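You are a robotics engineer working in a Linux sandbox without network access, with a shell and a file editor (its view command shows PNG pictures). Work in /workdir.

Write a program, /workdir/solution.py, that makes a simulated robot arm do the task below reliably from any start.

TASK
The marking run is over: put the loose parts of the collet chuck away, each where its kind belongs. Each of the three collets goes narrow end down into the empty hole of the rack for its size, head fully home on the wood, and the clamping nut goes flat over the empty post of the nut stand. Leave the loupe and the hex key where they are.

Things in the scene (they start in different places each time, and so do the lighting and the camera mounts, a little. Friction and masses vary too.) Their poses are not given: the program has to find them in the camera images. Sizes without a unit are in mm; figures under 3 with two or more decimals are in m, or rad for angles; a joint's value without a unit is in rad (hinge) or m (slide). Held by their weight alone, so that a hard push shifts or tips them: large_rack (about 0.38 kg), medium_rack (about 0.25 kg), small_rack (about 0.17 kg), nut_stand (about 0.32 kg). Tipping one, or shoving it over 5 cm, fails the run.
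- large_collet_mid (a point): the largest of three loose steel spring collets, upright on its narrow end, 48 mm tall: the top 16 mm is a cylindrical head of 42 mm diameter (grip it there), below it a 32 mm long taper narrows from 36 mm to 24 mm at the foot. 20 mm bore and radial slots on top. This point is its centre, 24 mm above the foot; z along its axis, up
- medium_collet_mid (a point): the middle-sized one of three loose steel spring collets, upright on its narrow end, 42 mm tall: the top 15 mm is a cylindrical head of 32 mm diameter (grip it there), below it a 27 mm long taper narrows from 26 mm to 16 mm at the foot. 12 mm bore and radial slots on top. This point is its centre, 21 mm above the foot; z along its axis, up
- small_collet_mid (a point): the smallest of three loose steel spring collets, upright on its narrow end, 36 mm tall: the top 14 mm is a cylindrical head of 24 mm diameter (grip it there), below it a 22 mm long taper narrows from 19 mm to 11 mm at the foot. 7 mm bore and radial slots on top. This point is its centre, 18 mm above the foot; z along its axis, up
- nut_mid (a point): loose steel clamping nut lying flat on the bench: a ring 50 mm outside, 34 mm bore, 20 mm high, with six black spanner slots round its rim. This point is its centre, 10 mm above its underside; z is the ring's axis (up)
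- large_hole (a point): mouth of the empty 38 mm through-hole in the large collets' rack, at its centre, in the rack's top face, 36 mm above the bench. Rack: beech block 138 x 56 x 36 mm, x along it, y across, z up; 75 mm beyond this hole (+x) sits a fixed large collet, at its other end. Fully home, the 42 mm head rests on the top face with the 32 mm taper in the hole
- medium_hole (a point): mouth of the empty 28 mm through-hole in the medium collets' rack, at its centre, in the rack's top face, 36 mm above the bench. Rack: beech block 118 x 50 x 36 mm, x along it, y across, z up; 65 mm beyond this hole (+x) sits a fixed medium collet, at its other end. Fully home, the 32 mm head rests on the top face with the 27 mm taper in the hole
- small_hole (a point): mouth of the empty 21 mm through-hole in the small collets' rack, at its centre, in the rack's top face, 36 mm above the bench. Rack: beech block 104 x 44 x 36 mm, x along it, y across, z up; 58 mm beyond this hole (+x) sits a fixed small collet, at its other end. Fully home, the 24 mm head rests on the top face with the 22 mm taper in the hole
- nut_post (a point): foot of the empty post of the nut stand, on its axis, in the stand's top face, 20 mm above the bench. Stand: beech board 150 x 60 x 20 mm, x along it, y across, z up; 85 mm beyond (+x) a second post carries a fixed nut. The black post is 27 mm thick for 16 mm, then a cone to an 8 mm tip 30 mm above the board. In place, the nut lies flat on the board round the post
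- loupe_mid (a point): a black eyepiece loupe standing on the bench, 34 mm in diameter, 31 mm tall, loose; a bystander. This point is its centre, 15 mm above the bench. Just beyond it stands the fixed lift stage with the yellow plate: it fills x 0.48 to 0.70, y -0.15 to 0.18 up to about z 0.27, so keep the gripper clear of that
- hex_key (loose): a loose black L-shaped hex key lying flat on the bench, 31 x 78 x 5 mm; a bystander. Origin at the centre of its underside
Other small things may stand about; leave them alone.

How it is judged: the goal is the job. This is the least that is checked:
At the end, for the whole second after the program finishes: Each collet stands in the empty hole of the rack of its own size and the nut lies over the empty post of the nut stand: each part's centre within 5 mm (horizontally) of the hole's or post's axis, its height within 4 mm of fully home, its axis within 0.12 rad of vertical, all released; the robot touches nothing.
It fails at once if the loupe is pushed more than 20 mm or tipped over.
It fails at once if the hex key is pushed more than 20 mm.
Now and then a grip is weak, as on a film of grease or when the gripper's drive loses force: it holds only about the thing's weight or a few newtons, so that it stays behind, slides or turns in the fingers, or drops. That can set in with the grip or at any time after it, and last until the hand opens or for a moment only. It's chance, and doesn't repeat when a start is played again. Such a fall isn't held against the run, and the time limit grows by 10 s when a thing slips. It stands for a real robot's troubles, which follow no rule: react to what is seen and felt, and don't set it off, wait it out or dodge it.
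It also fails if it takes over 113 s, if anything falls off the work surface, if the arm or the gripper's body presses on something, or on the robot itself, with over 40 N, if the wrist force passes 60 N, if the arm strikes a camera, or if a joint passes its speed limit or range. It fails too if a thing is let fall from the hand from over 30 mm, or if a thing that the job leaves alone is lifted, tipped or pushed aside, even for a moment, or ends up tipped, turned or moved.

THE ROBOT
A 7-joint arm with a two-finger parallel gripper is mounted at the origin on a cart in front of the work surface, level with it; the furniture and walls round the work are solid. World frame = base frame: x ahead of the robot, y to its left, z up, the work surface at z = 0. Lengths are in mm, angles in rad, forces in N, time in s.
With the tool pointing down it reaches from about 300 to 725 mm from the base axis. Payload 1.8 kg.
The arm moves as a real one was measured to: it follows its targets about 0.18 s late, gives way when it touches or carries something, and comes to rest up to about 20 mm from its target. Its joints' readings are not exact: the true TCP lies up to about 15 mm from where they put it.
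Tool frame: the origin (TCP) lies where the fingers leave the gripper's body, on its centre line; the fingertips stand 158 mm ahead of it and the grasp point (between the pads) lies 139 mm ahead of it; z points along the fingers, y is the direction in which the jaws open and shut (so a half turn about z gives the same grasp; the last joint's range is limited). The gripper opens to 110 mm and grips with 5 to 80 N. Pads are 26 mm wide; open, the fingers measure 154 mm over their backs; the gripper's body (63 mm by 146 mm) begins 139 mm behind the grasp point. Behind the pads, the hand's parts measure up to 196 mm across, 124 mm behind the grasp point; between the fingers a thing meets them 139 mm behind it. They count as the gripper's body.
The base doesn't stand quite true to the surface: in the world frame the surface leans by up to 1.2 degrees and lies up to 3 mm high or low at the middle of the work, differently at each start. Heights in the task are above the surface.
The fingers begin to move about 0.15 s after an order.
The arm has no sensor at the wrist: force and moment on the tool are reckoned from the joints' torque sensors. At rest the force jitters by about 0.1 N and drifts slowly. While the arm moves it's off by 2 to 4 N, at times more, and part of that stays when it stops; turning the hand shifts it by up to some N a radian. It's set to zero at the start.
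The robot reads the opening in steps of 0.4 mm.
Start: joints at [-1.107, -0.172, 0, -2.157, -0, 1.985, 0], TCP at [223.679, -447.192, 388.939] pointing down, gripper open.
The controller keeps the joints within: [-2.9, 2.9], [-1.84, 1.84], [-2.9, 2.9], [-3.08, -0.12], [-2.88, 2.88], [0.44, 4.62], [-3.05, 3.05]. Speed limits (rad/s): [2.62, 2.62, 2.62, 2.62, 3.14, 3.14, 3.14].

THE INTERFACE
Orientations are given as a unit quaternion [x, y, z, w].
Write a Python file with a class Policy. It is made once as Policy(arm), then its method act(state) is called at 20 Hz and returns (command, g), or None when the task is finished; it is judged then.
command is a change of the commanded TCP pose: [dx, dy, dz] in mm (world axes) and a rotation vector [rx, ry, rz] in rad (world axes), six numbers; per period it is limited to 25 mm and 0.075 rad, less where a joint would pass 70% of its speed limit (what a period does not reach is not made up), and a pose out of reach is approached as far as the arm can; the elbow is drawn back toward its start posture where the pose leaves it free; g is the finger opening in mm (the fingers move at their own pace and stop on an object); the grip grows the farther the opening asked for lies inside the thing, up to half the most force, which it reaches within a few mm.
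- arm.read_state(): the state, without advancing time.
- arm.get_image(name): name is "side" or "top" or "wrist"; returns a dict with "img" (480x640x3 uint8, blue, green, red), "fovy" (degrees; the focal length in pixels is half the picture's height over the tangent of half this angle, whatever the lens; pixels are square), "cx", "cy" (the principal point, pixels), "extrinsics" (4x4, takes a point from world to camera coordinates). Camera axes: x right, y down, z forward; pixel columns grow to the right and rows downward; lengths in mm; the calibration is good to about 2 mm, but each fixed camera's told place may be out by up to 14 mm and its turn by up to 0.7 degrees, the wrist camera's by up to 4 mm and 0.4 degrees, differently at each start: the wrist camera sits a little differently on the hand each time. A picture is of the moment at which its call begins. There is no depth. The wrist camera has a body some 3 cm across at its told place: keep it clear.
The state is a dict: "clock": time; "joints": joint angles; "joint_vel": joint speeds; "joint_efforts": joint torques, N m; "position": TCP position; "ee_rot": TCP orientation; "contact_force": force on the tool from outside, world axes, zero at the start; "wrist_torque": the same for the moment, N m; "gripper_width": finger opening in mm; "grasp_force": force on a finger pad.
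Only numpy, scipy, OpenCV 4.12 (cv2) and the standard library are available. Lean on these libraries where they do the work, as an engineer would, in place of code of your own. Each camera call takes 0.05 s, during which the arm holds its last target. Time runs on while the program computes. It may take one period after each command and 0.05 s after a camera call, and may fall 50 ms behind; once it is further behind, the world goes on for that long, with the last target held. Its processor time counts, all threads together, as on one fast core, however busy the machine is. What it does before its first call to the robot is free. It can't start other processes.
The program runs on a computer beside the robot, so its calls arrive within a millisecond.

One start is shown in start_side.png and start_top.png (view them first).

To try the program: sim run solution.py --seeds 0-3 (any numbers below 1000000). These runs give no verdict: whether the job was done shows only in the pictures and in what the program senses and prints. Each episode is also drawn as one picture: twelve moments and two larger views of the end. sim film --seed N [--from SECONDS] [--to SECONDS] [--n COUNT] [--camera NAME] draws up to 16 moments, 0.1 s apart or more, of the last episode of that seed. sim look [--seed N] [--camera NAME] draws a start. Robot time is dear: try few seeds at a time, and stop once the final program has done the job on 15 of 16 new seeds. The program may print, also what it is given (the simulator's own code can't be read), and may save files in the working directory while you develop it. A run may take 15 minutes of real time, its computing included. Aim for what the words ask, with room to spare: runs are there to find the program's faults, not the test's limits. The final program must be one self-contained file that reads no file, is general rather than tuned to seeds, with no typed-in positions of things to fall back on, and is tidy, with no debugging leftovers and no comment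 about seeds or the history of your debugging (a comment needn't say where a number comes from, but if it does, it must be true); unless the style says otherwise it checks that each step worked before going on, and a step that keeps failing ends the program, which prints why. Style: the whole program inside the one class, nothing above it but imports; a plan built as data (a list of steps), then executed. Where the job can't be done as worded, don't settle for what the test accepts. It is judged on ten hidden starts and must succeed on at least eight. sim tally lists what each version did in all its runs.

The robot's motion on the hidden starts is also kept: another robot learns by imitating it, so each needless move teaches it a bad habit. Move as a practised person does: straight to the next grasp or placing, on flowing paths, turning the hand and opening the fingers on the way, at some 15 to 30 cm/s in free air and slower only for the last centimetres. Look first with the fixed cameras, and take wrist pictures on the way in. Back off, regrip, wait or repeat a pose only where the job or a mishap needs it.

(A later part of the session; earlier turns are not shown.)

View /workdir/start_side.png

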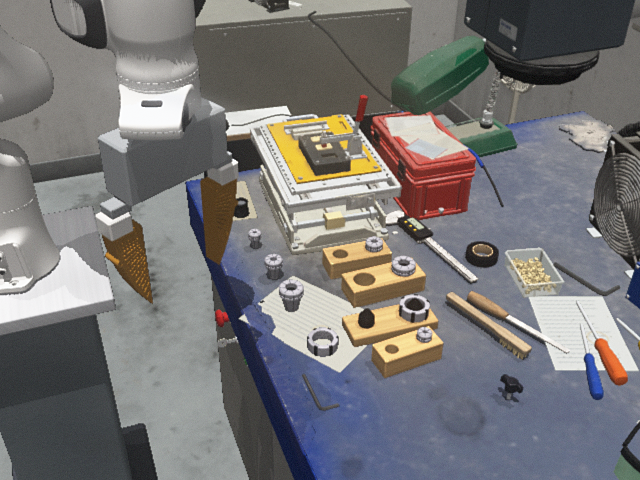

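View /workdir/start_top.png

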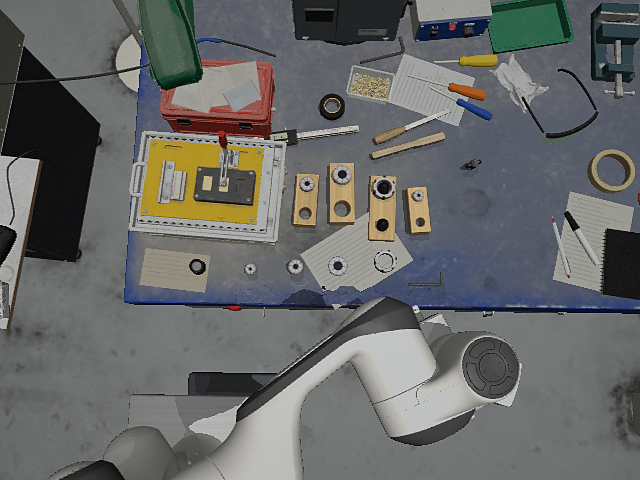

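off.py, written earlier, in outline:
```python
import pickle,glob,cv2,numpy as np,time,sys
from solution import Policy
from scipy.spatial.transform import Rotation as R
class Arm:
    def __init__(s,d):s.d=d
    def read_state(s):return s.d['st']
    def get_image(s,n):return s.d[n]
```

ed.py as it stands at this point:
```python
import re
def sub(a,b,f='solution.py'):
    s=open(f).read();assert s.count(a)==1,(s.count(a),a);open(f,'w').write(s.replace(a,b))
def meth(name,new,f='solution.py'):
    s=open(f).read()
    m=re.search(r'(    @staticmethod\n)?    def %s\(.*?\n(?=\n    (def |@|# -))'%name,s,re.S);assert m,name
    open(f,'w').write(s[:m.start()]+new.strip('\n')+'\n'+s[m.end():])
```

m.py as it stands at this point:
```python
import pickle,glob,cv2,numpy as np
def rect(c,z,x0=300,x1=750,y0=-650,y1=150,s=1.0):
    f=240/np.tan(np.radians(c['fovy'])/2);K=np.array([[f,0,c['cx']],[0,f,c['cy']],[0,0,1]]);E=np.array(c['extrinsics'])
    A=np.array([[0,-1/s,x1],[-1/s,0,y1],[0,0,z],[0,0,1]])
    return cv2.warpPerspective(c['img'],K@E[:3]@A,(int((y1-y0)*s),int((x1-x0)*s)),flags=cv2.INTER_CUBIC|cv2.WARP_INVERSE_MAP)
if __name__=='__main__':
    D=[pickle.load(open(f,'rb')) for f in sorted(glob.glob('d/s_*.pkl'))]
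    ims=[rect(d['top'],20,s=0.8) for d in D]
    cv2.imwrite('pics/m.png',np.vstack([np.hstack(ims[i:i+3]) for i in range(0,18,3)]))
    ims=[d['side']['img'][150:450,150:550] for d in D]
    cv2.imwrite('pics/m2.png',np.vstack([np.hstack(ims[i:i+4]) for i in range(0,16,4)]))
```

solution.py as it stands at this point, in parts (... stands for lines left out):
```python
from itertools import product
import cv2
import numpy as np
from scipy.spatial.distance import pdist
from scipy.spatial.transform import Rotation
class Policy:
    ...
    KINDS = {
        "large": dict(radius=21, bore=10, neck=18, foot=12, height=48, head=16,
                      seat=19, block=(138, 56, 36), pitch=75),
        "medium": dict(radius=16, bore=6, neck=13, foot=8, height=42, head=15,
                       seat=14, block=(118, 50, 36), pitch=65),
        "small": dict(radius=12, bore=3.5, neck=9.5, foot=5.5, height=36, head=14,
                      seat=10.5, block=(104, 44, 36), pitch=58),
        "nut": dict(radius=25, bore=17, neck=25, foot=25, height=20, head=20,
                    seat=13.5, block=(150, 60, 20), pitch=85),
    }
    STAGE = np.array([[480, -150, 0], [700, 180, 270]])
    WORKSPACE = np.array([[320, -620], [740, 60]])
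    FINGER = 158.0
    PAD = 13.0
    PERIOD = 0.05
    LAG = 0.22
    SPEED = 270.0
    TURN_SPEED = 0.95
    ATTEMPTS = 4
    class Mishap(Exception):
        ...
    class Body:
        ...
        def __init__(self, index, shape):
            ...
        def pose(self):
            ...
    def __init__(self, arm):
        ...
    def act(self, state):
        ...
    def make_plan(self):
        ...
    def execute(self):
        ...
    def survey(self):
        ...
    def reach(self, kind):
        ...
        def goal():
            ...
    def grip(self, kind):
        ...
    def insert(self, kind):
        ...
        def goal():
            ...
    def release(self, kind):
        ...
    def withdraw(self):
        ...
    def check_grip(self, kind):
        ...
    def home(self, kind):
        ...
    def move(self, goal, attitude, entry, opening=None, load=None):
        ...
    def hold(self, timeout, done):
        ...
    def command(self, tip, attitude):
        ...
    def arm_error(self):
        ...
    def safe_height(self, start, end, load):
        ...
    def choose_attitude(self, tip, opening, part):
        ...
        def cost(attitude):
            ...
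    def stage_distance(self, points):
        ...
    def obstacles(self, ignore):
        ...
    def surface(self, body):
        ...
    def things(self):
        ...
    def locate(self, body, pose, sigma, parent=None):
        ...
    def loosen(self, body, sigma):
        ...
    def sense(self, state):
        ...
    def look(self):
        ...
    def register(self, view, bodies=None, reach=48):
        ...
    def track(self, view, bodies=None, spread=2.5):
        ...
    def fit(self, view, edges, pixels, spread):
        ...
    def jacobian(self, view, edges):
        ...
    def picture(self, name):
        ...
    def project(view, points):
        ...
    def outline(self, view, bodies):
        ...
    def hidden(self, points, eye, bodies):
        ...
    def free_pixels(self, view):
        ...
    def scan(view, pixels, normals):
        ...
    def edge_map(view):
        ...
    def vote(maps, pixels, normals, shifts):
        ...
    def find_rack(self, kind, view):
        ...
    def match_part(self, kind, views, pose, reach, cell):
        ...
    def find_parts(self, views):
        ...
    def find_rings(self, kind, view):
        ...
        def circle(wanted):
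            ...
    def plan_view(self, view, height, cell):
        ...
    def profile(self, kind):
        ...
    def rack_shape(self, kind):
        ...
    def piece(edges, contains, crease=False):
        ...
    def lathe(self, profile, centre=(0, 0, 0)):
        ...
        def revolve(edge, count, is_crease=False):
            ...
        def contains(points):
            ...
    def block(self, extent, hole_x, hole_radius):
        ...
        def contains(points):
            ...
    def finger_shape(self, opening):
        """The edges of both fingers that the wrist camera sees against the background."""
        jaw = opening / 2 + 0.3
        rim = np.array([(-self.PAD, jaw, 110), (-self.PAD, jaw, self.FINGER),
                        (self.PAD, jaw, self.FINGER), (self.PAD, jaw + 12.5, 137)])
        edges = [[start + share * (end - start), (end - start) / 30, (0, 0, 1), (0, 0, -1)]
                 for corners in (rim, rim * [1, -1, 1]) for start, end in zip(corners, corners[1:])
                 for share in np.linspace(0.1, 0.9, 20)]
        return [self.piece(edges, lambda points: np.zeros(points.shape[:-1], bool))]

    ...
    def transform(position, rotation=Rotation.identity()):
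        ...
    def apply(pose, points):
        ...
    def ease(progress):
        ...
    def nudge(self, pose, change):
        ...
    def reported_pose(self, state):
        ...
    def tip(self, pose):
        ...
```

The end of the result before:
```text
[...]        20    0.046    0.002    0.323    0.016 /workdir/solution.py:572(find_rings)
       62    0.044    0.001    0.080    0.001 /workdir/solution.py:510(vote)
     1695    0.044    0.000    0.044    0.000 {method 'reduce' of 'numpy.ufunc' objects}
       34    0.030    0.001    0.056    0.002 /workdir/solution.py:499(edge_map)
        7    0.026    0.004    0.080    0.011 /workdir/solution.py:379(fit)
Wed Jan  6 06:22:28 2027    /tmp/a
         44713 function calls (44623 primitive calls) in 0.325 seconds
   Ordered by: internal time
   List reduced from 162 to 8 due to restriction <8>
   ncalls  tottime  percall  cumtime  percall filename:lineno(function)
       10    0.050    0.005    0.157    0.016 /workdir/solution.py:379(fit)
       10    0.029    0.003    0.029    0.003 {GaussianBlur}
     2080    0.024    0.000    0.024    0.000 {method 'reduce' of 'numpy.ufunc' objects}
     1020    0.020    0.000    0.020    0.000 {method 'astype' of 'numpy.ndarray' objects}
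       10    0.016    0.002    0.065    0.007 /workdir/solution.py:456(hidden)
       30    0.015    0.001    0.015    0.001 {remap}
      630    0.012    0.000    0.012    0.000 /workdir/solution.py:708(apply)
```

```bash
cd /workdir; export OPENBLAS_NUM_THREADS=1; cat > marg.py <<'E'
from off import *
for f in sorted(glob.glob('d/s_*.pkl')):
    d=pickle.load(open(f,'rb'));p=Policy(Arm(d));p.survey()
    print(f[4:10],' '.join('%.2f/%.2f@%4d,%4d |'%(max(s for s,q in o if np.linalg.norm(q-p.parts[k].pose[:3,3])<12),*max([(s,*q[:2]) for s,q in o if min(np.linalg.norm(q-b.pose[:3,3]) for b in p.parts.values())>25]+[(0,0,0)])) for k,o in zip(p.KINDS,p.options)))
E
python3 marg.py
python3 -c "
from ed import *
sub('jaw = opening / 2 + 0.3','jaw = opening / 2 - 0.2')"
cat > wrap.py <<'E'

import pickle, hashlib, os
Base = Policy
class Policy(Base):
    def __init__(s, arm):
        np.set_printoptions(precision=1, suppress=True, linewidth=200)
        s.f = None; s.first = {}
        class A:
            read_state = arm.read_state
            def get_image(_, n):
                d = arm.get_image(n)
                if s.f is None:
                    s.tag = hashlib.md5(d['extrinsics'].tobytes()).hexdigest()[:6]; print('tag', s.tag)
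                    s.f = open('/workdir/d/r_%s.pkl' % s.tag, 'wb', buffering=0)
                s.raw = d
                if n not in s.first:
                    s.first[n] = d
                    if n == 'wrist': pickle.dump(dict(s.first, st=s.state), open('/workdir/d/s_%s.pkl' % s.tag, 'wb'))
                return d
        super().__init__(A())
    def picture(s, n):
        v = super().picture(n); v['raw'] = s.raw; v['st'] = s.state; v['name'] = n
        if n != 'wrist': s.snap(v)
        return v
    def snap(s, v):
        s.f.write(pickle.dumps(('pic', v['name'], v['st'], v['raw'], {n: (b.local, b.parent is not None, b.support) for n, b in s.bodies.items()}, s.covariance)))
    def look(s):
        v = super().look(); s.snap(v); return v
    def act(s, st):
        r = super().act(st)
        s.f.write(pickle.dumps(('st', s.state, s.reference[-1][1], s.tip(s.reported), s.tip(s.hand.pose), s.trim.copy(), s.opening)))
        return r
    def note(s, n, k):
        p = s.parts[k]; top = s.apply(p.pose, [0, 0, s.KINDS[k]['height']])
        print('%5.1f %-7s %-6s' % (s.state['clock'], n, k), 'inhand', s.apply(np.linalg.inv(s.hand.pose), top) - [0, 0, 158], 'home', p.pose[:3, 3] - s.home(k) if n in ('insert', 'release') else '',
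              'sup %.2f w %.1f g %.0f' % (p.support, s.state['gripper_width'], s.state['grasp_force']), 'F', s.state['contact_force'], 'err', s.arm_error(), 'q7 %.2f' % s.state['joints'][6])
def _w(n):
    def f(s, k):
        try:
            yield from getattr(Base, n)(s, k)
        except Base.Mishap as e:
            s.note(n, k); print('   MISHAP', e); raise
        s.note(n, k)
    setattr(Policy, n, f)
for _n in ('reach', 'grip', 'insert', 'release', 'recover'):
    if hasattr(Base, _n): _w(_n)
E
cat > tr.py <<'E'
from off import *
def load(tag):
    f=open('d/r_%s.pkl'%tag,'rb');L=[]
    try:
        while 1:L.append(pickle.load(f))
    except Exception: return L
def restore(e,p=None):
    _,n,st,raw,B,C=e
    a=Arm({'st':st,n:raw})
    p=p or Policy(a);p.arm=a;p.state=st;p.reported=p.reported_pose(st);p.last_look=1;p.registered=True;p.covariance=C.copy()
    for k,(l,h,su) in B.items():
        b=p.bodies[k];b.local=l;b.parent=p.hand if h else None;b.support=su
    return p,p.picture(n)
if __name__=='__main__':
    L=load(sys.argv[2]);a,b=map(float,sys.argv[3:5]);np.set_printoptions(precision=1)
    if sys.argv[1]=='t':
        for e in [e for e in L if e[0]=='st' and a<=e[1]['clock']<=b][::int((sys.argv[5:]+[1])[0])]:
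            st=e[1];print('%.2f'%st['clock'],e[2],e[3]-e[2],'z%.1f'%e[4][2],e[5][:3],(e[5][3:]*1000).astype(int),st['contact_force'],'%.1f %.0f'%(st['gripper_width'],st['grasp_force']))
    else:
        E=[e for e in L if e[0]=='pic' and e[1]=='wrist' and a<=e[2]['clock']<=b];E=[E[i] for i in np.unique(np.linspace(0,len(E)-1,12).astype(int))];ims=[]
        for e in E:
            p,v=restore(e);im=draw(p,v)[300:700,400:880].copy();cv2.putText(im,'%.2f'%e[2]['clock'],(5,20),0,.7,(255,255,0),2);ims.append(im)
        ims+=[ims[0]*0]*(-len(ims)%4)
        cv2.imwrite('pics/m.png',np.vstack([np.hstack(ims[i:i+4]) for i in range(0,len(ims),4)]))
E
cat solution.py wrap.py > dev.py; time sim run dev.py --seeds 0-1
```

```text
024674 0.56/0.21@ 441,  20 | 0.69/0.16@ 710,-143 | 0.43/0.14@ 730,-118 | 0.55/0.28@ 446,  33 |
2c486a 0.47/0.20@ 432,  50 | 0.63/0.17@ 322,-462 | 0.42/0.26@ 670,-595 | 0.62/0.19@ 322,-106 |
2fdd98 0.62/0.22@ 447,  21 | 0.44/0.23@ 442,  24 | 0.37/0.24@ 672,-594 | 0.60/0.28@ 443,  42 |
3538ac 0.53/0.23@ 423,  40 | 0.47/0.17@ 722, -37 | 0.60/0.20@ 670,-601 | 0.56/0.28@ 426,  54 |
36ffc8 0.44/0.20@ 438,  45 | 0.74/0.16@ 319,-469 | 0.41/0.26@ 678,-598 | 0.57/0.31@ 449,  60 |
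3aa67f 0.65/0.23@ 445,  23 | 0.38/0.26@ 448,  20 | 0.61/0.21@ 682,-594 | 0.47/0.26@ 461,  30 |
4394d8 0.76/0.17@ 421,  18 | 0.68/0.15@ 711,-151 | 0.39/0.12@ 731,-127 | 0.48/0.29@ 427,  32 |
46d753 0.65/0.25@ 442,  42 | 0.73/0.26@ 441,  46 | 0.38/0.18@ 675,-596 | 0.50/0.32@ 438,  53 |
752991 0.49/0.15@ 681,-573 | 0.73/0.17@ 678,-581 | 0.38/0.20@ 678,-579 | 0.60/0.21@ 339,-487 |
7c1eff 0.52/0.24@ 423,  19 | 0.49/0.19@ 323,-421 | 0.66/0.18@ 660,-595 | 0.60/0.35@ 428,  42 |
84a2f0 0.71/0.13@ 432,  59 | 0.43/0.16@ 713,-148 | 0.39/0.19@ 678,-589 | 0.59/0.16@ 335,-447 |
86e274 0.50/0.19@ 427,  20 | 0.44/0.18@ 717, -15 | 0.73/0.21@ 669,-579 | 0.64/0.23@ 446,  23 |
9db802 0.50/0.46@ 594,-448 | 0.66/0.51@ 597,-453 | 0.59/0.27@ 591,-449 | 0.47/0.42@ 600,-448 |
9f5544 0.62/0.27@ 415,  18 | 0.51/0.28@ 418,  15 | 0.55/0.24@ 667,-597 | 0.46/0.36@ 430,  26 |
a7ffdc 0.75/0.21@ 428,  36 | 0.58/0.16@ 717, -30 | 0.44/0.25@ 667,-595 | 0.43/0.23@ 438,  49 |
b0f4e8 0.44/0.26@ 443,  35 | 0.40/0.18@ 717,-155 | 0.68/0.24@ 679,-594 | 0.61/0.39@ 447,  44 |
be4cfc 0.62/0.18@ 437,  26 | 0.54/0.16@ 713,-147 | 0.63/0.14@ 734,-115 | 0.41/0.29@ 442,  27 |
f26c62 0.73/0.21@ 405,  50 | 0.62/0.18@ 716,-145 | 0.38/0.19@ 709,   7 | 0.38/0.24@ 408,  62 |
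seed 0: stopped at 0.00 s: the program stopped with an error, or used up its computing time (0.0 s)
  peaks (forces smoothed over 0.04 s; joint_speed as a share of its limit): {'wrist_N': 0.0, 'joint_speed': 0.0}
  printed:
    Traceback (most recent call last):
      File "/workdir/dev.py", line 745, in __init__
        super().__init__(A())
        ~~~~~~~~~~~~~~~~^^^^^
      File "/workdir/dev.py", line 69, in __init__
        self.state = arm.read_state()
                     ~~~~~~~~~~~~~~^^
    TypeError: make.<locals>.<lambda>() takes 0 positional arguments but 1 was given
seed 1: stopped at 0.00 s: the program stopped with an error, or used up its computing time (0.0 s)
  peaks (forces smoothed over 0.04 s; joint_speed as a share of its limit): {'wrist_N': 0.0, 'joint_speed': 0.0}
  printed:
    Traceback (most recent call last):
      File "/workdir/dev.py", line 745, in __init__
        super().__init__(A())
        ~~~~~~~~~~~~~~~~^^^^^
      File "/workdir/dev.py", line 69, in __init__
        self.state = arm.read_state()
                     ~~~~~~~~~~~~~~^^
    TypeError: make.<locals>.<lambda>() takes 0 positional arguments but 1 was given
2 run

real	0m1.356s
user	0m0.028s
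sys	0m0.017s
```

```bash
cd /workdir; export OPENBLAS_NUM_THREADS=1; sed -i 's/read_state = arm.read_state/read_state = staticmethod(arm.read_state)/' wrap.py
cat > c.py <<'E'
from off import *
d=pickle.load(open('d/s_9db802.pkl','rb'));p=Policy(Arm(d));p.survey()
for k,r in p.racks.items():print(k,r.pose[:2,3],p.find_rack(k,p.picture('top'))[:2,3])
E
python3 c.py;  cat solution.py wrap.py > dev.py; time sim run dev.py --seeds 0-1
```

```text
large [ 593.74 -285.36] [ 595. -285.]
medium [ 567.   -371.32] [ 567.5 -370. ]
small [ 605.61 -201.48] [ 605.  -202.5]
nut [ 595.84 -284.35] [ 595. -285.]
seed 0: ran (4.98 s, 0.42 s of it while the program computed)
  peaks (forces smoothed over 0.04 s; joint_speed as a share of its limit): {'wrist_N': 3.44, 'joint_speed': 0.33}
  printed:
    tag 36ffc8
      2.6 reach   small  inhand [ -3.5   0.7 -10.4] home  sup 0.88 w 40.1 g 0 F [ 0.4  0.3 -1.3] err [-1.2 -1.3 -1.1] q7 0.43
      2.9 grip    small  inhand [ -3.9   0.  -11.2] home  sup 0.88 w 20.4 g 39 F [ 0.3  0.2 -0.8] err [-1.2 -1.3 -1.1] q7 0.43
       MISHAP the small part is not in the fingers
    Giving up: the small part is not in the fingers.
seed 1: ran (5.08 s, 0.48 s of it while the program computed)
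  peaks (forces smoothed over 0.04 s; joint_speed as a share of its limit): {'wrist_N': 3.09, 'joint_speed': 0.33}
  printed:
    tag 024674
      2.7 reach   large  inhand [ -2.7   0.1 -12.7] home  sup 0.92 w 57.8 g 0 F [-0.7  2.  -1. ] err [ 3.7  3.9 -1. ] q7 0.42
      3.0 grip    large  inhand [ -1.6   0.  -15. ] home  sup 0.92 w 38.6 g 41 F [-1.8  1.9  1.3] err [ 3.7  3.9 -1. ] q7 0.42
       MISHAP the large part is not in the fingers
    Giving up: the large part is not in the fingers.
seed 0 drawn, picture: /workdir/pics/film_23_0.png
seed 1 drawn, picture: /workdir/pics/film_23_1.png
2 run

real	0m27.552s
user	0m0.027s
sys	0m0.012s
```

```bash
cd /workdir; export OPENBLAS_NUM_THREADS=1; python3 tr.py t 36ffc8 0 4; python3 tr.py t 024674 1.7 4;python3 tr.py p 36ffc8 0 4
```

View /workdir/pics/film_23_1.png

```text
0.00 [ 224.3 -446.3  222.9] [-1.  -0.2  3. ] z225.9 [0. 0. 0.] [0 0 0] [0. 0. 0.] 110.4 0
0.62 [ 344.4 -420.6  202.9] [-121.  -26.   23.] z225.9 [ 0.1  0.1 -0.3] [ 0  0 -1] [-0.  -0.3 -0. ] 110.4 0
0.72 [ 366.  -419.3  182.9] [-142.4  -27.1   42.9] z227.8 [ 0.2  0.2 -0.3] [-1  0 -2] [-1.3 -0.8  0.3] 110.4 0
0.78 [ 376.2 -418.8  172.9] [-150.4  -26.9   52.2] z227.2 [ 0.3  0.3 -0.3] [-1  0 -2] [-2.9 -0.1  0. ] 110.4 0
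0.82 [ 386.8 -417.5  162.9] [-156.2  -26.7   61.1] z226.1 [ 0.3  0.3 -0.3] [-2 -1 -3] [-2.8  0.1  1. ] 101.3 0
0.88 [ 397.2 -416.   152.9] [-158.3  -26.5   69.1] z224.2 [ 0.4  0.4 -0.3] [-2 -1 -4] [-4.4 -0.5  1.3] 84.3 0
0.93 [ 406.9 -414.4  142.9] [-155.1  -25.6   75.6] z220.8 [ 0.4  0.4 -0.3] [-1 -2 -4] [-3.1 -1.   0.2] 65.0 0
1.02 [ 423.6 -411.6  122.9] [-134.1  -19.6   83.4] z209.4 [ 0.6  0.6 -0.3] [ 0 -2 -5] [-0.7  0.2  1. ] 43.1 0
1.07 [ 430.2 -410.5  112.9] [-118.3  -14.7   84.7] z200.8 [ 0.7  0.7 -0.3] [ 1 -1 -5] [-0.3 -0.2 -0.3] 41.2 0
1.12 [ 435.2 -409.7  102.9] [-102.7   -8.7   85.1] z191.3 [ 0.8  0.8 -0.3] [ 3 -1 -6] [ 1.5  1.6 -0.1] 40.4 0
1.18 [ 438.8 -409.1   93.5] [-87.9  -3.2  84.5] z181.3 [ 0.9  0.7 -0.3] [ 4  0 -6] [0.6 1.3 0.3] 40.1 0
1.23 [ 440.5 -408.8   85.2] [-72.8   1.2  81.9] z170.5 [ 1.1  0.5 -0.3] [ 4  0 -7] [ 0.6 -0.3 -0.1] 40.1 0
1.32 [ 440.7 -408.5   71. ] [-42.2   6.6  70.8] z143.0 [ 2.  -0.4 -0.4] [ 5  1 -8] [-0.7  0.5  1.6] 40.1 0
1.38 [ 440.7 -408.5   65.6] [-28.3   8.4  61.1] z127.9 [ 2.5 -0.9 -0.4] [ 6  2 -8] [ 0.3  0.6 -1.9] 40.1 0
1.43 [ 440.7 -408.5   60.9] [-17.   10.8  50. ] z112.1 [ 3.1 -1.5 -0.4] [ 6  3 -9] [ 1.8  1.7 -0.4] 40.1 0
1.48 [ 440.8 -408.6   56.8] [-8.6 12.6 38.7] z96.6 [ 3.6 -2.1 -0.4] [ 6  4 -9] [ 0.8  1.1 -1.4] 40.1 0
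1.52 [ 440.8 -408.7   53.2] [-3.3 13.6 27.7] z82.1 [ 4.2 -2.6 -0.4] [ 5  4 -9] [ 1.2  0.6 -0.5] 40.1 0
1.62 [ 441.4 -408.1   47.2] [ 0.1 12.8 11.1] z57.5 [ 3.8 -3.7 -0.3] [  3   4 -10] [ 1.5  1.6 -2.4] 40.1 0
1.68 [ 441.6 -407.9   44.9] [-0.1 11.2  6. ] z50.1 [ 3.6 -4.3 -0.3] [  1   4 -11] [-0.  2. -3.] 40.1 0
1.73 [ 441.8 -407.9   43.6] [-0.7  9.2  2.4] z45.2 [ 3.6 -4.9 -0.2] [  0   3 -11] [-0.6  0.9 -2.6] 40.1 0
1.77 [ 441.8 -407.9   42.9] [-1.3  7.   0.3] z42.4 [ 3.7 -5.4 -0.1] [  0   3 -11] [ 0.5  0.9 -2.6] 40.1 0
1.82 [ 441.9 -407.9   42.5] [-1.7  5.  -0.8] z40.8 [ 3.9 -6.   0. ] [ -1   2 -11] [ 1.1  0.1 -1.3] 40.1 0
1.93 [ 441.9 -407.4   42. ] [-2.   1.8 -1.3] z39.8 [ 4.8 -7.   0.7] [ -4   2 -11] [ 1.   0.8 -1.9] 40.1 0
1.98 [ 441.9 -407.2   39.2] [-1.9  0.8  1.6] z40.0 [ 5.2 -7.4  0.9] [ -5   1 -11] [ 1.1  1.7 -1.4] 40.1 0
2.02 [ 441.9 -407.1   36.5] [-1.5  0.3  4.7] z40.2 [ 5.5 -7.6  1. ] [ -6   1 -11] [ 0.8  2.1 -2.2] 40.1 0
2.08 [ 441.9 -407.1   33.7] [-1.  -0.1  7.7] z40.6 [ 5.7 -7.7  1. ] [ -7   1 -11] [ 0.1  1.5 -2.1] 40.1 0
2.12 [ 441.9 -407.1   31. ] [-0.3 -0.5 10.7] z40.7 [ 5.7 -7.7  1. ] [ -8   1 -11] [-0.3  1.6 -2.7] 40.1 0
2.23 [ 441.9 -407.1   26.9] [ 1.2 -1.3 13.8] z39.8 [ 5.2 -7.1  0.9] [-10   1 -11] [-1.1  1.8 -1.8] 40.1 0
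2.27 [ 441.9 -407.1   26.5] [ 1.8 -1.6 12.8] z38.5 [ 4.8 -6.8  0.8] [-10   1 -12] [-2.3  1.5 -1. ] 40.1 0
2.33 [ 441.9 -407.1   26.2] [ 2.2 -1.8 11.3] z36.6 [ 4.3 -6.4  0.6] [-11   1 -12] [-1.1  1.3 -1. ] 40.1 0
2.38 [ 442.  -407.1   26.1] [ 2.5 -2.1  9.3] z34.5 [ 3.7 -5.9  0.4] [-11   1 -12] [-1.4  0.6 -2. ] 40.1 0
2.42 [ 442.  -407.1   26. ] [ 2.7 -2.3  7. ] z32.1 [ 3.2 -5.4  0. ] [-12   2 -12] [-1.1  0.6 -1.5] 40.1 0
2.52 [ 442.1 -407.    26. ] [ 2.4 -2.6  2.9] z27.9 [ 2.  -4.3 -0.7] [-12   2 -12] [-0.1  0.1 -1.3] 40.1 0
2.58 [ 442.2 -407.    26. ] [ 2.2 -2.7  1.5] z26.4 [ 1.5 -3.7 -0.9] [-13   2 -12] [ 0.3 -0.  -0.9] 40.1 0
2.62 [ 442.2 -407.    26. ] [ 2.  -2.8  0.6] z25.5 [ 1.5 -3.7 -0.9] [-13   2 -12] [ 0.4  0.3 -1.3] 40.1 0
2.67 [ 442.2 -407.    26. ] [ 1.9 -2.9  0.1] z25.0 [ 1.5 -3.7 -0.9] [-13   2 -12] [ 0.7  0.5 -1. ] 40.1 0
2.73 [ 442.2 -407.    26. ] [ 1.9 -3.  -0.1] z24.8 [ 1.5 -3.7 -0.9] [-13   2 -12] [ 0.3  0.2 -1.3] 40.1 0
2.77 [ 442.2 -407.    26. ] [ 1.9 -3.1 -0.1] z24.8 [ 1.5 -3.7 -0.9] [-13   2 -12] [ 0.3  0.3 -1.2] 40.1 0
2.83 [ 442.2 -407.    26. ] [ 1.9 -3.2 -0.2] z24.8 [ 1.5 -3.7 -0.9] [-13   2 -12] [ 0.3  0.1 -0.9] 31.0 0
2.88 [ 442.2 -407.    27.4] [ 1.8 -3.3 -1.6] z24.8 [ 0.7 -2.6 -0.8] [-13   1 -12] [ 0.3  0.2 -0.8] 20.4 39
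2.92 [ 442.2 -407.    31.2] [ 1.9 -3.4 -5.4] z24.7 [ 0.3 -2.  -0.7] [-13   1 -12] [ 0.5  0.4 -0.1] 20.0 40
2.98 [ 442.2 -407.    36.9] [  1.9  -3.4 -11.2] z24.7 [-0.2 -1.5 -0.7] [-13   0 -13] [0.4 0.7 0.8] 20.0 40
3.02 [ 442.2 -407.    44.2] [  1.9  -3.4 -18.4] z24.7 [-0.6 -0.9 -0.6] [-13   0 -13] [0.5 0.6 0.7] 20.0 40
3.08 [ 442.2 -407.    52.3] [  2.   -3.4 -26.4] z24.9 [-1.  -0.3 -0.6] [-13   0 -13] [ 1.2  0.5 -1.9] 20.0 40
3.12 [ 442.2 -407.    61. ] [  2.1  -3.6 -34.7] z25.3 [-1.5  0.2 -0.6] [-12   0 -13] [ 1.   0.2 -2.9] 20.0 40
3.17 [ 442.2 -407.    69.7] [  2.6  -4.1 -41.9] z26.7 [-2.1  0.8 -0.6] [-12   0 -13] [ 0.5  0.2 -2.9] 20.0 40
3.23 [ 442.2 -407.    77.9] [  3.6  -5.1 -47.2] z29.6 [-2.6  1.3 -0.6] [-11   0 -14] [-0.2 -0.1 -1.6] 20.0 40
3.27 [ 442.2 -407.    85.1] [  4.7  -6.4 -49.8] z34.2 [-3.2  1.9 -0.6] [-10   0 -14] [-0.4  0.6 -1.4] 20.0 40
3.33 [ 442.2 -407.    90.8] [  5.1  -7.1 -49.5] z40.2 [-3.8  2.5 -0.6] [ -9   0 -14] [-0.5  0.2 -2.9] 20.0 40
3.38 [ 442.2 -407.    94.6] [  4.5  -7.3 -45.8] z47.7 [-4.3  3.  -0.6] [ -8   1 -14] [-0.6 -0.4 -2.5] 20.0 40
3.42 [ 442.2 -407.    96. ] [  3.5  -7.1 -38.8] z56.1 [-4.9  3.6 -0.6] [ -6   2 -14] [-1.1 -0.3 -2.9] 20.0 40
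3.48 [ 442.2 -407.    96. ] [  2.4  -6.7 -30. ] z65.0 [-5.4  4.2 -0.5] [ -5   2 -15] [-1.7  1.3 -0.6] 20.0 40
3.52 [ 442.2 -407.    96. ] [  1.3  -6.2 -21.4] z73.6 [-5.7  4.7 -0.4] [ -4   2 -15] [-0.9  1.7 -1.2] 20.0 40
3.58 [ 442.2 -407.    96. ] [  0.5  -5.6 -13.7] z81.2 [-5.8  5.3 -0.1] [ -3   3 -15] [-1.5  1.  -1.3] 20.0 40
3.62 [ 442.2 -407.    96. ] [-0.1 -5.1 -7.6] z87.3 [-5.8  5.8  0.2] [ -2   3 -15] [-0.7 -1.2 -2.1] 20.0 40
3.67 [ 442.2 -407.    96. ] [-0.4 -4.7 -3.4] z91.6 [-5.8  5.8  0.2] [ -2   3 -15] [-1.2  0.7 -1. ] 20.0 40
1.73 [ 438.6 -413.9   54.1] [ 1.2 12.6  0.9] z54.5 [ 4.4 -4.5 -0.3] [  1   4 -11] [ 0.7  1.6 -1. ] 57.8 0
1.78 [ 438.6 -414.    53.8] [ 1.1 10.5 -3.1] z50.2 [ 4.1 -5.  -0.2] [  0   3 -11] [-0.   0.6 -1.4] 57.8 0
1.83 [ 438.5 -414.    53.7] [ 0.7  8.1 -5.4] z47.8 [ 3.9 -5.6  0.1] [  0   3 -12] [-1.5  0.3 -1.3] 57.8 0
1.93 [ 438.7 -413.5   53.7] [-0.4  3.5 -5.9] z46.9 [ 4.1 -6.7  0.8] [ -3   2 -12] [0.3 0.6 0. ] 57.8 0
1.98 [ 438.7 -413.3   50.9] [-0.5  1.6 -2.4] z47.7 [ 4.2 -7.2  1.1] [ -4   1 -11] [0.3 1.  1. ] 57.8 0
2.03 [ 438.8 -413.2   48.2] [-0.2  0.1  1.2] z48.5 [ 4.2 -7.4  1.3] [ -5   1 -11] [0.8 1.6 0.7] 57.8 0
2.08 [ 438.8 -413.1   45.4] [ 0.2 -0.9  4.7] z49.3 [ 4.1 -7.4  1.4] [ -6   1 -11] [ 0.1  0.9 -0.5] 57.8 0
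2.13 [ 438.8 -413.1   42.7] [ 0.7 -1.6  7.9] z49.7 [ 3.9 -7.1  1.4] [ -7   1 -11] [-0.1  0.5 -0.3] 57.8 0
2.23 [ 438.7 -413.1   37.2] [ 1.7 -2.5 13.2] z49.6 [ 3.1 -6.1  1.4] [ -9   1 -11] [ 0.1  0.7 -0.6] 57.8 0
2.28 [ 438.7 -413.1   36.7] [ 2.2 -2.9 13.1] z48.9 [ 2.7 -5.5  1.3] [-10   1 -10] [-0.4  1.4 -0.4] 57.8 0
2.33 [ 438.7 -413.1   36.3] [ 2.6 -3.1 12.4] z47.9 [ 2.1 -5.   1.2] [-11   1 -10] [-0.5  1.4 -0.4] 57.8 0
2.38 [ 438.7 -413.1   36.1] [ 3.1 -3.5 11.1] z46.4 [ 1.5 -4.4  1. ] [-11   1 -10] [-0.1  2.3 -0.6] 57.8 0
2.43 [ 438.6 -413.1   36. ] [ 3.4 -3.6  9.2] z44.4 [ 1.  -3.8  0.7] [-12   1 -10] [-0.3  2.2  0. ] 57.8 0
2.53 [ 438.7 -413.1   36. ] [ 3.1 -3.4  5. ] z39.9 [-0.2 -2.7 -0. ] [-12   2 -10] [-0.9  1.5 -1. ] 57.8 0
2.58 [ 438.6 -413.1   36. ] [ 2.7 -3.1  3.2] z38.2 [-0.7 -2.1 -0.4] [-13   2 -10] [-0.   1.6 -0.8] 57.8 0
2.63 [ 438.6 -413.1   36. ] [ 2.2 -2.7  1.9] z36.9 [-1.2 -1.6 -0.7] [-13   2 -10] [-0.2  2.  -0.7] 57.8 0
2.68 [ 438.6 -413.2   36. ] [ 1.7 -2.4  1. ] z36.0 [-1.6 -1.  -0.8] [-13   2 -10] [-0.3  1.4 -0.6] 57.8 0
2.73 [ 438.6 -413.2   36. ] [ 1.4 -2.1  0.3] z35.3 [-1.6 -1.  -0.8] [-13   2 -10] [-0.7  2.  -1. ] 57.8 0
2.78 [ 438.6 -413.2   36. ] [ 1.  -1.9 -0.4] z34.6 [-1.6 -1.  -0.8] [-13   2 -10] [-0.5  2.1 -0.9] 57.8 0
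2.83 [ 438.6 -413.2   36. ] [ 0.7 -1.8 -1. ] z34.0 [-1.6 -1.  -0.8] [-13   2 -10] [-0.5  2.2 -1. ] 57.8 0
2.88 [ 438.6 -413.2   36. ] [ 0.4 -1.6 -1.5] z33.5 [-1.6 -1.  -0.8] [-13   2 -10] [-0.6  1.7 -0.6] 57.8 0
2.93 [ 438.6 -413.2   36. ] [ 0.2 -1.5 -1.8] z33.1 [-1.6 -1.  -0.8] [-13   2 -10] [-1.   1.7 -0.7] 48.8 0
2.98 [ 438.6 -413.2   37.4] [ 0.1 -1.5 -3.4] z33.0 [-1.6 -0.4 -0.2] [-13   1 -10] [-1.8  1.9  1.3] 38.6 41
3.03 [ 438.6 -413.2   41.2] [ 0.1 -1.6 -7.2] z32.9 [-1.6 -0.   0. ] [-13   1 -10] [-1.   2.4  2.2] 38.6 40
3.08 [ 438.6 -413.2   46.9] [  0.1  -1.5 -13. ] z33.0 [-1.7  0.3  0.1] [-13   0 -11] [-1.2  2.3  1.7] 38.6 40
3.13 [ 438.6 -413.2   54.1] [  0.1  -1.5 -20.1] z33.0 [-1.7  0.7  0.1] [-13   0 -11] [-1.1  2.1 -0.3] 37.8 32
3.18 [ 438.6 -413.2   62.3] [  0.2  -1.6 -28.2] z33.1 [-1.7  1.   0.2] [-13   0 -11] [-1.   2.  -1.3] 39.7 7
3.23 [ 438.6 -413.2   71. ] [  0.4  -1.8 -36.2] z33.8 [-1.8  1.4  0.2] [-13   0 -11] [-0.8  1.8 -1.6] 40.4 4
3.28 [ 438.6 -413.2   79.7] [  1.   -2.5 -43. ] z35.6 [-2.1  2.   0.2] [-12   0 -11] [-0.5  1.9 -3.6] 39.3 13
3.33 [ 438.6 -413.2   87.8] [  2.   -3.6 -48.1] z38.7 [-2.5  2.6  0.2] [-12   0 -11] [-1.8  1.7 -3.5] 36.7 40
3.38 [ 438.6 -413.2   95.1] [  2.9  -4.5 -50.8] z43.2 [-3.1  3.1  0.2] [-10   0 -11] [-0.8  1.1 -2.6] 36.7 40
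3.43 [ 438.6 -413.2  100.8] [  3.   -4.9 -50.7] z49.1 [-3.6  3.7  0.2] [ -9   0 -12] [ 0.8  1.6 -3. ] 36.7 40
3.48 [ 438.6 -413.2  104.6] [  2.5  -4.8 -47.3] z56.3 [-4.2  4.3  0.2] [ -8   0 -12] [ 1.6  1.7 -3.2] 36.7 40
3.53 [ 438.6 -413.2  106. ] [  1.7  -4.5 -40.4] z64.5 [-4.6  4.8  0.2] [ -7   1 -12] [ 2.3  2.4 -4.4] 36.7 40
3.58 [ 438.6 -413.2  106. ] [  0.9  -4.2 -31.7] z73.2 [-4.8  5.4  0.3] [ -6   1 -12] [ 1.   2.4 -2.5] 36.7 40
3.63 [ 438.6 -413.2  106. ] [  0.1  -3.7 -23.2] z81.7 [-4.8  5.9  0.4] [ -4   1 -12] [ 0.7  0.2 -2.4] 36.7 40
3.68 [ 438.6 -413.2  106. ] [ -0.6  -3.3 -15.8] z89.1 [-4.7  6.5  0.7] [ -3   1 -13] [-0.   1.9 -2.5] 36.7 40
3.73 [ 438.6 -413.2  106. ] [-1.1 -2.7 -9.9] z95.1 [-4.4  7.1  1. ] [ -2   1 -13] [ 0.7  2.  -2.1] 36.7 40
3.78 [ 438.6 -413.2  106. ] [-1.3 -2.2 -5.7] z99.2 [-4.4  7.1  1. ] [ -2   1 -13] [-0.2  2.9 -2.5] 36.7 40
```

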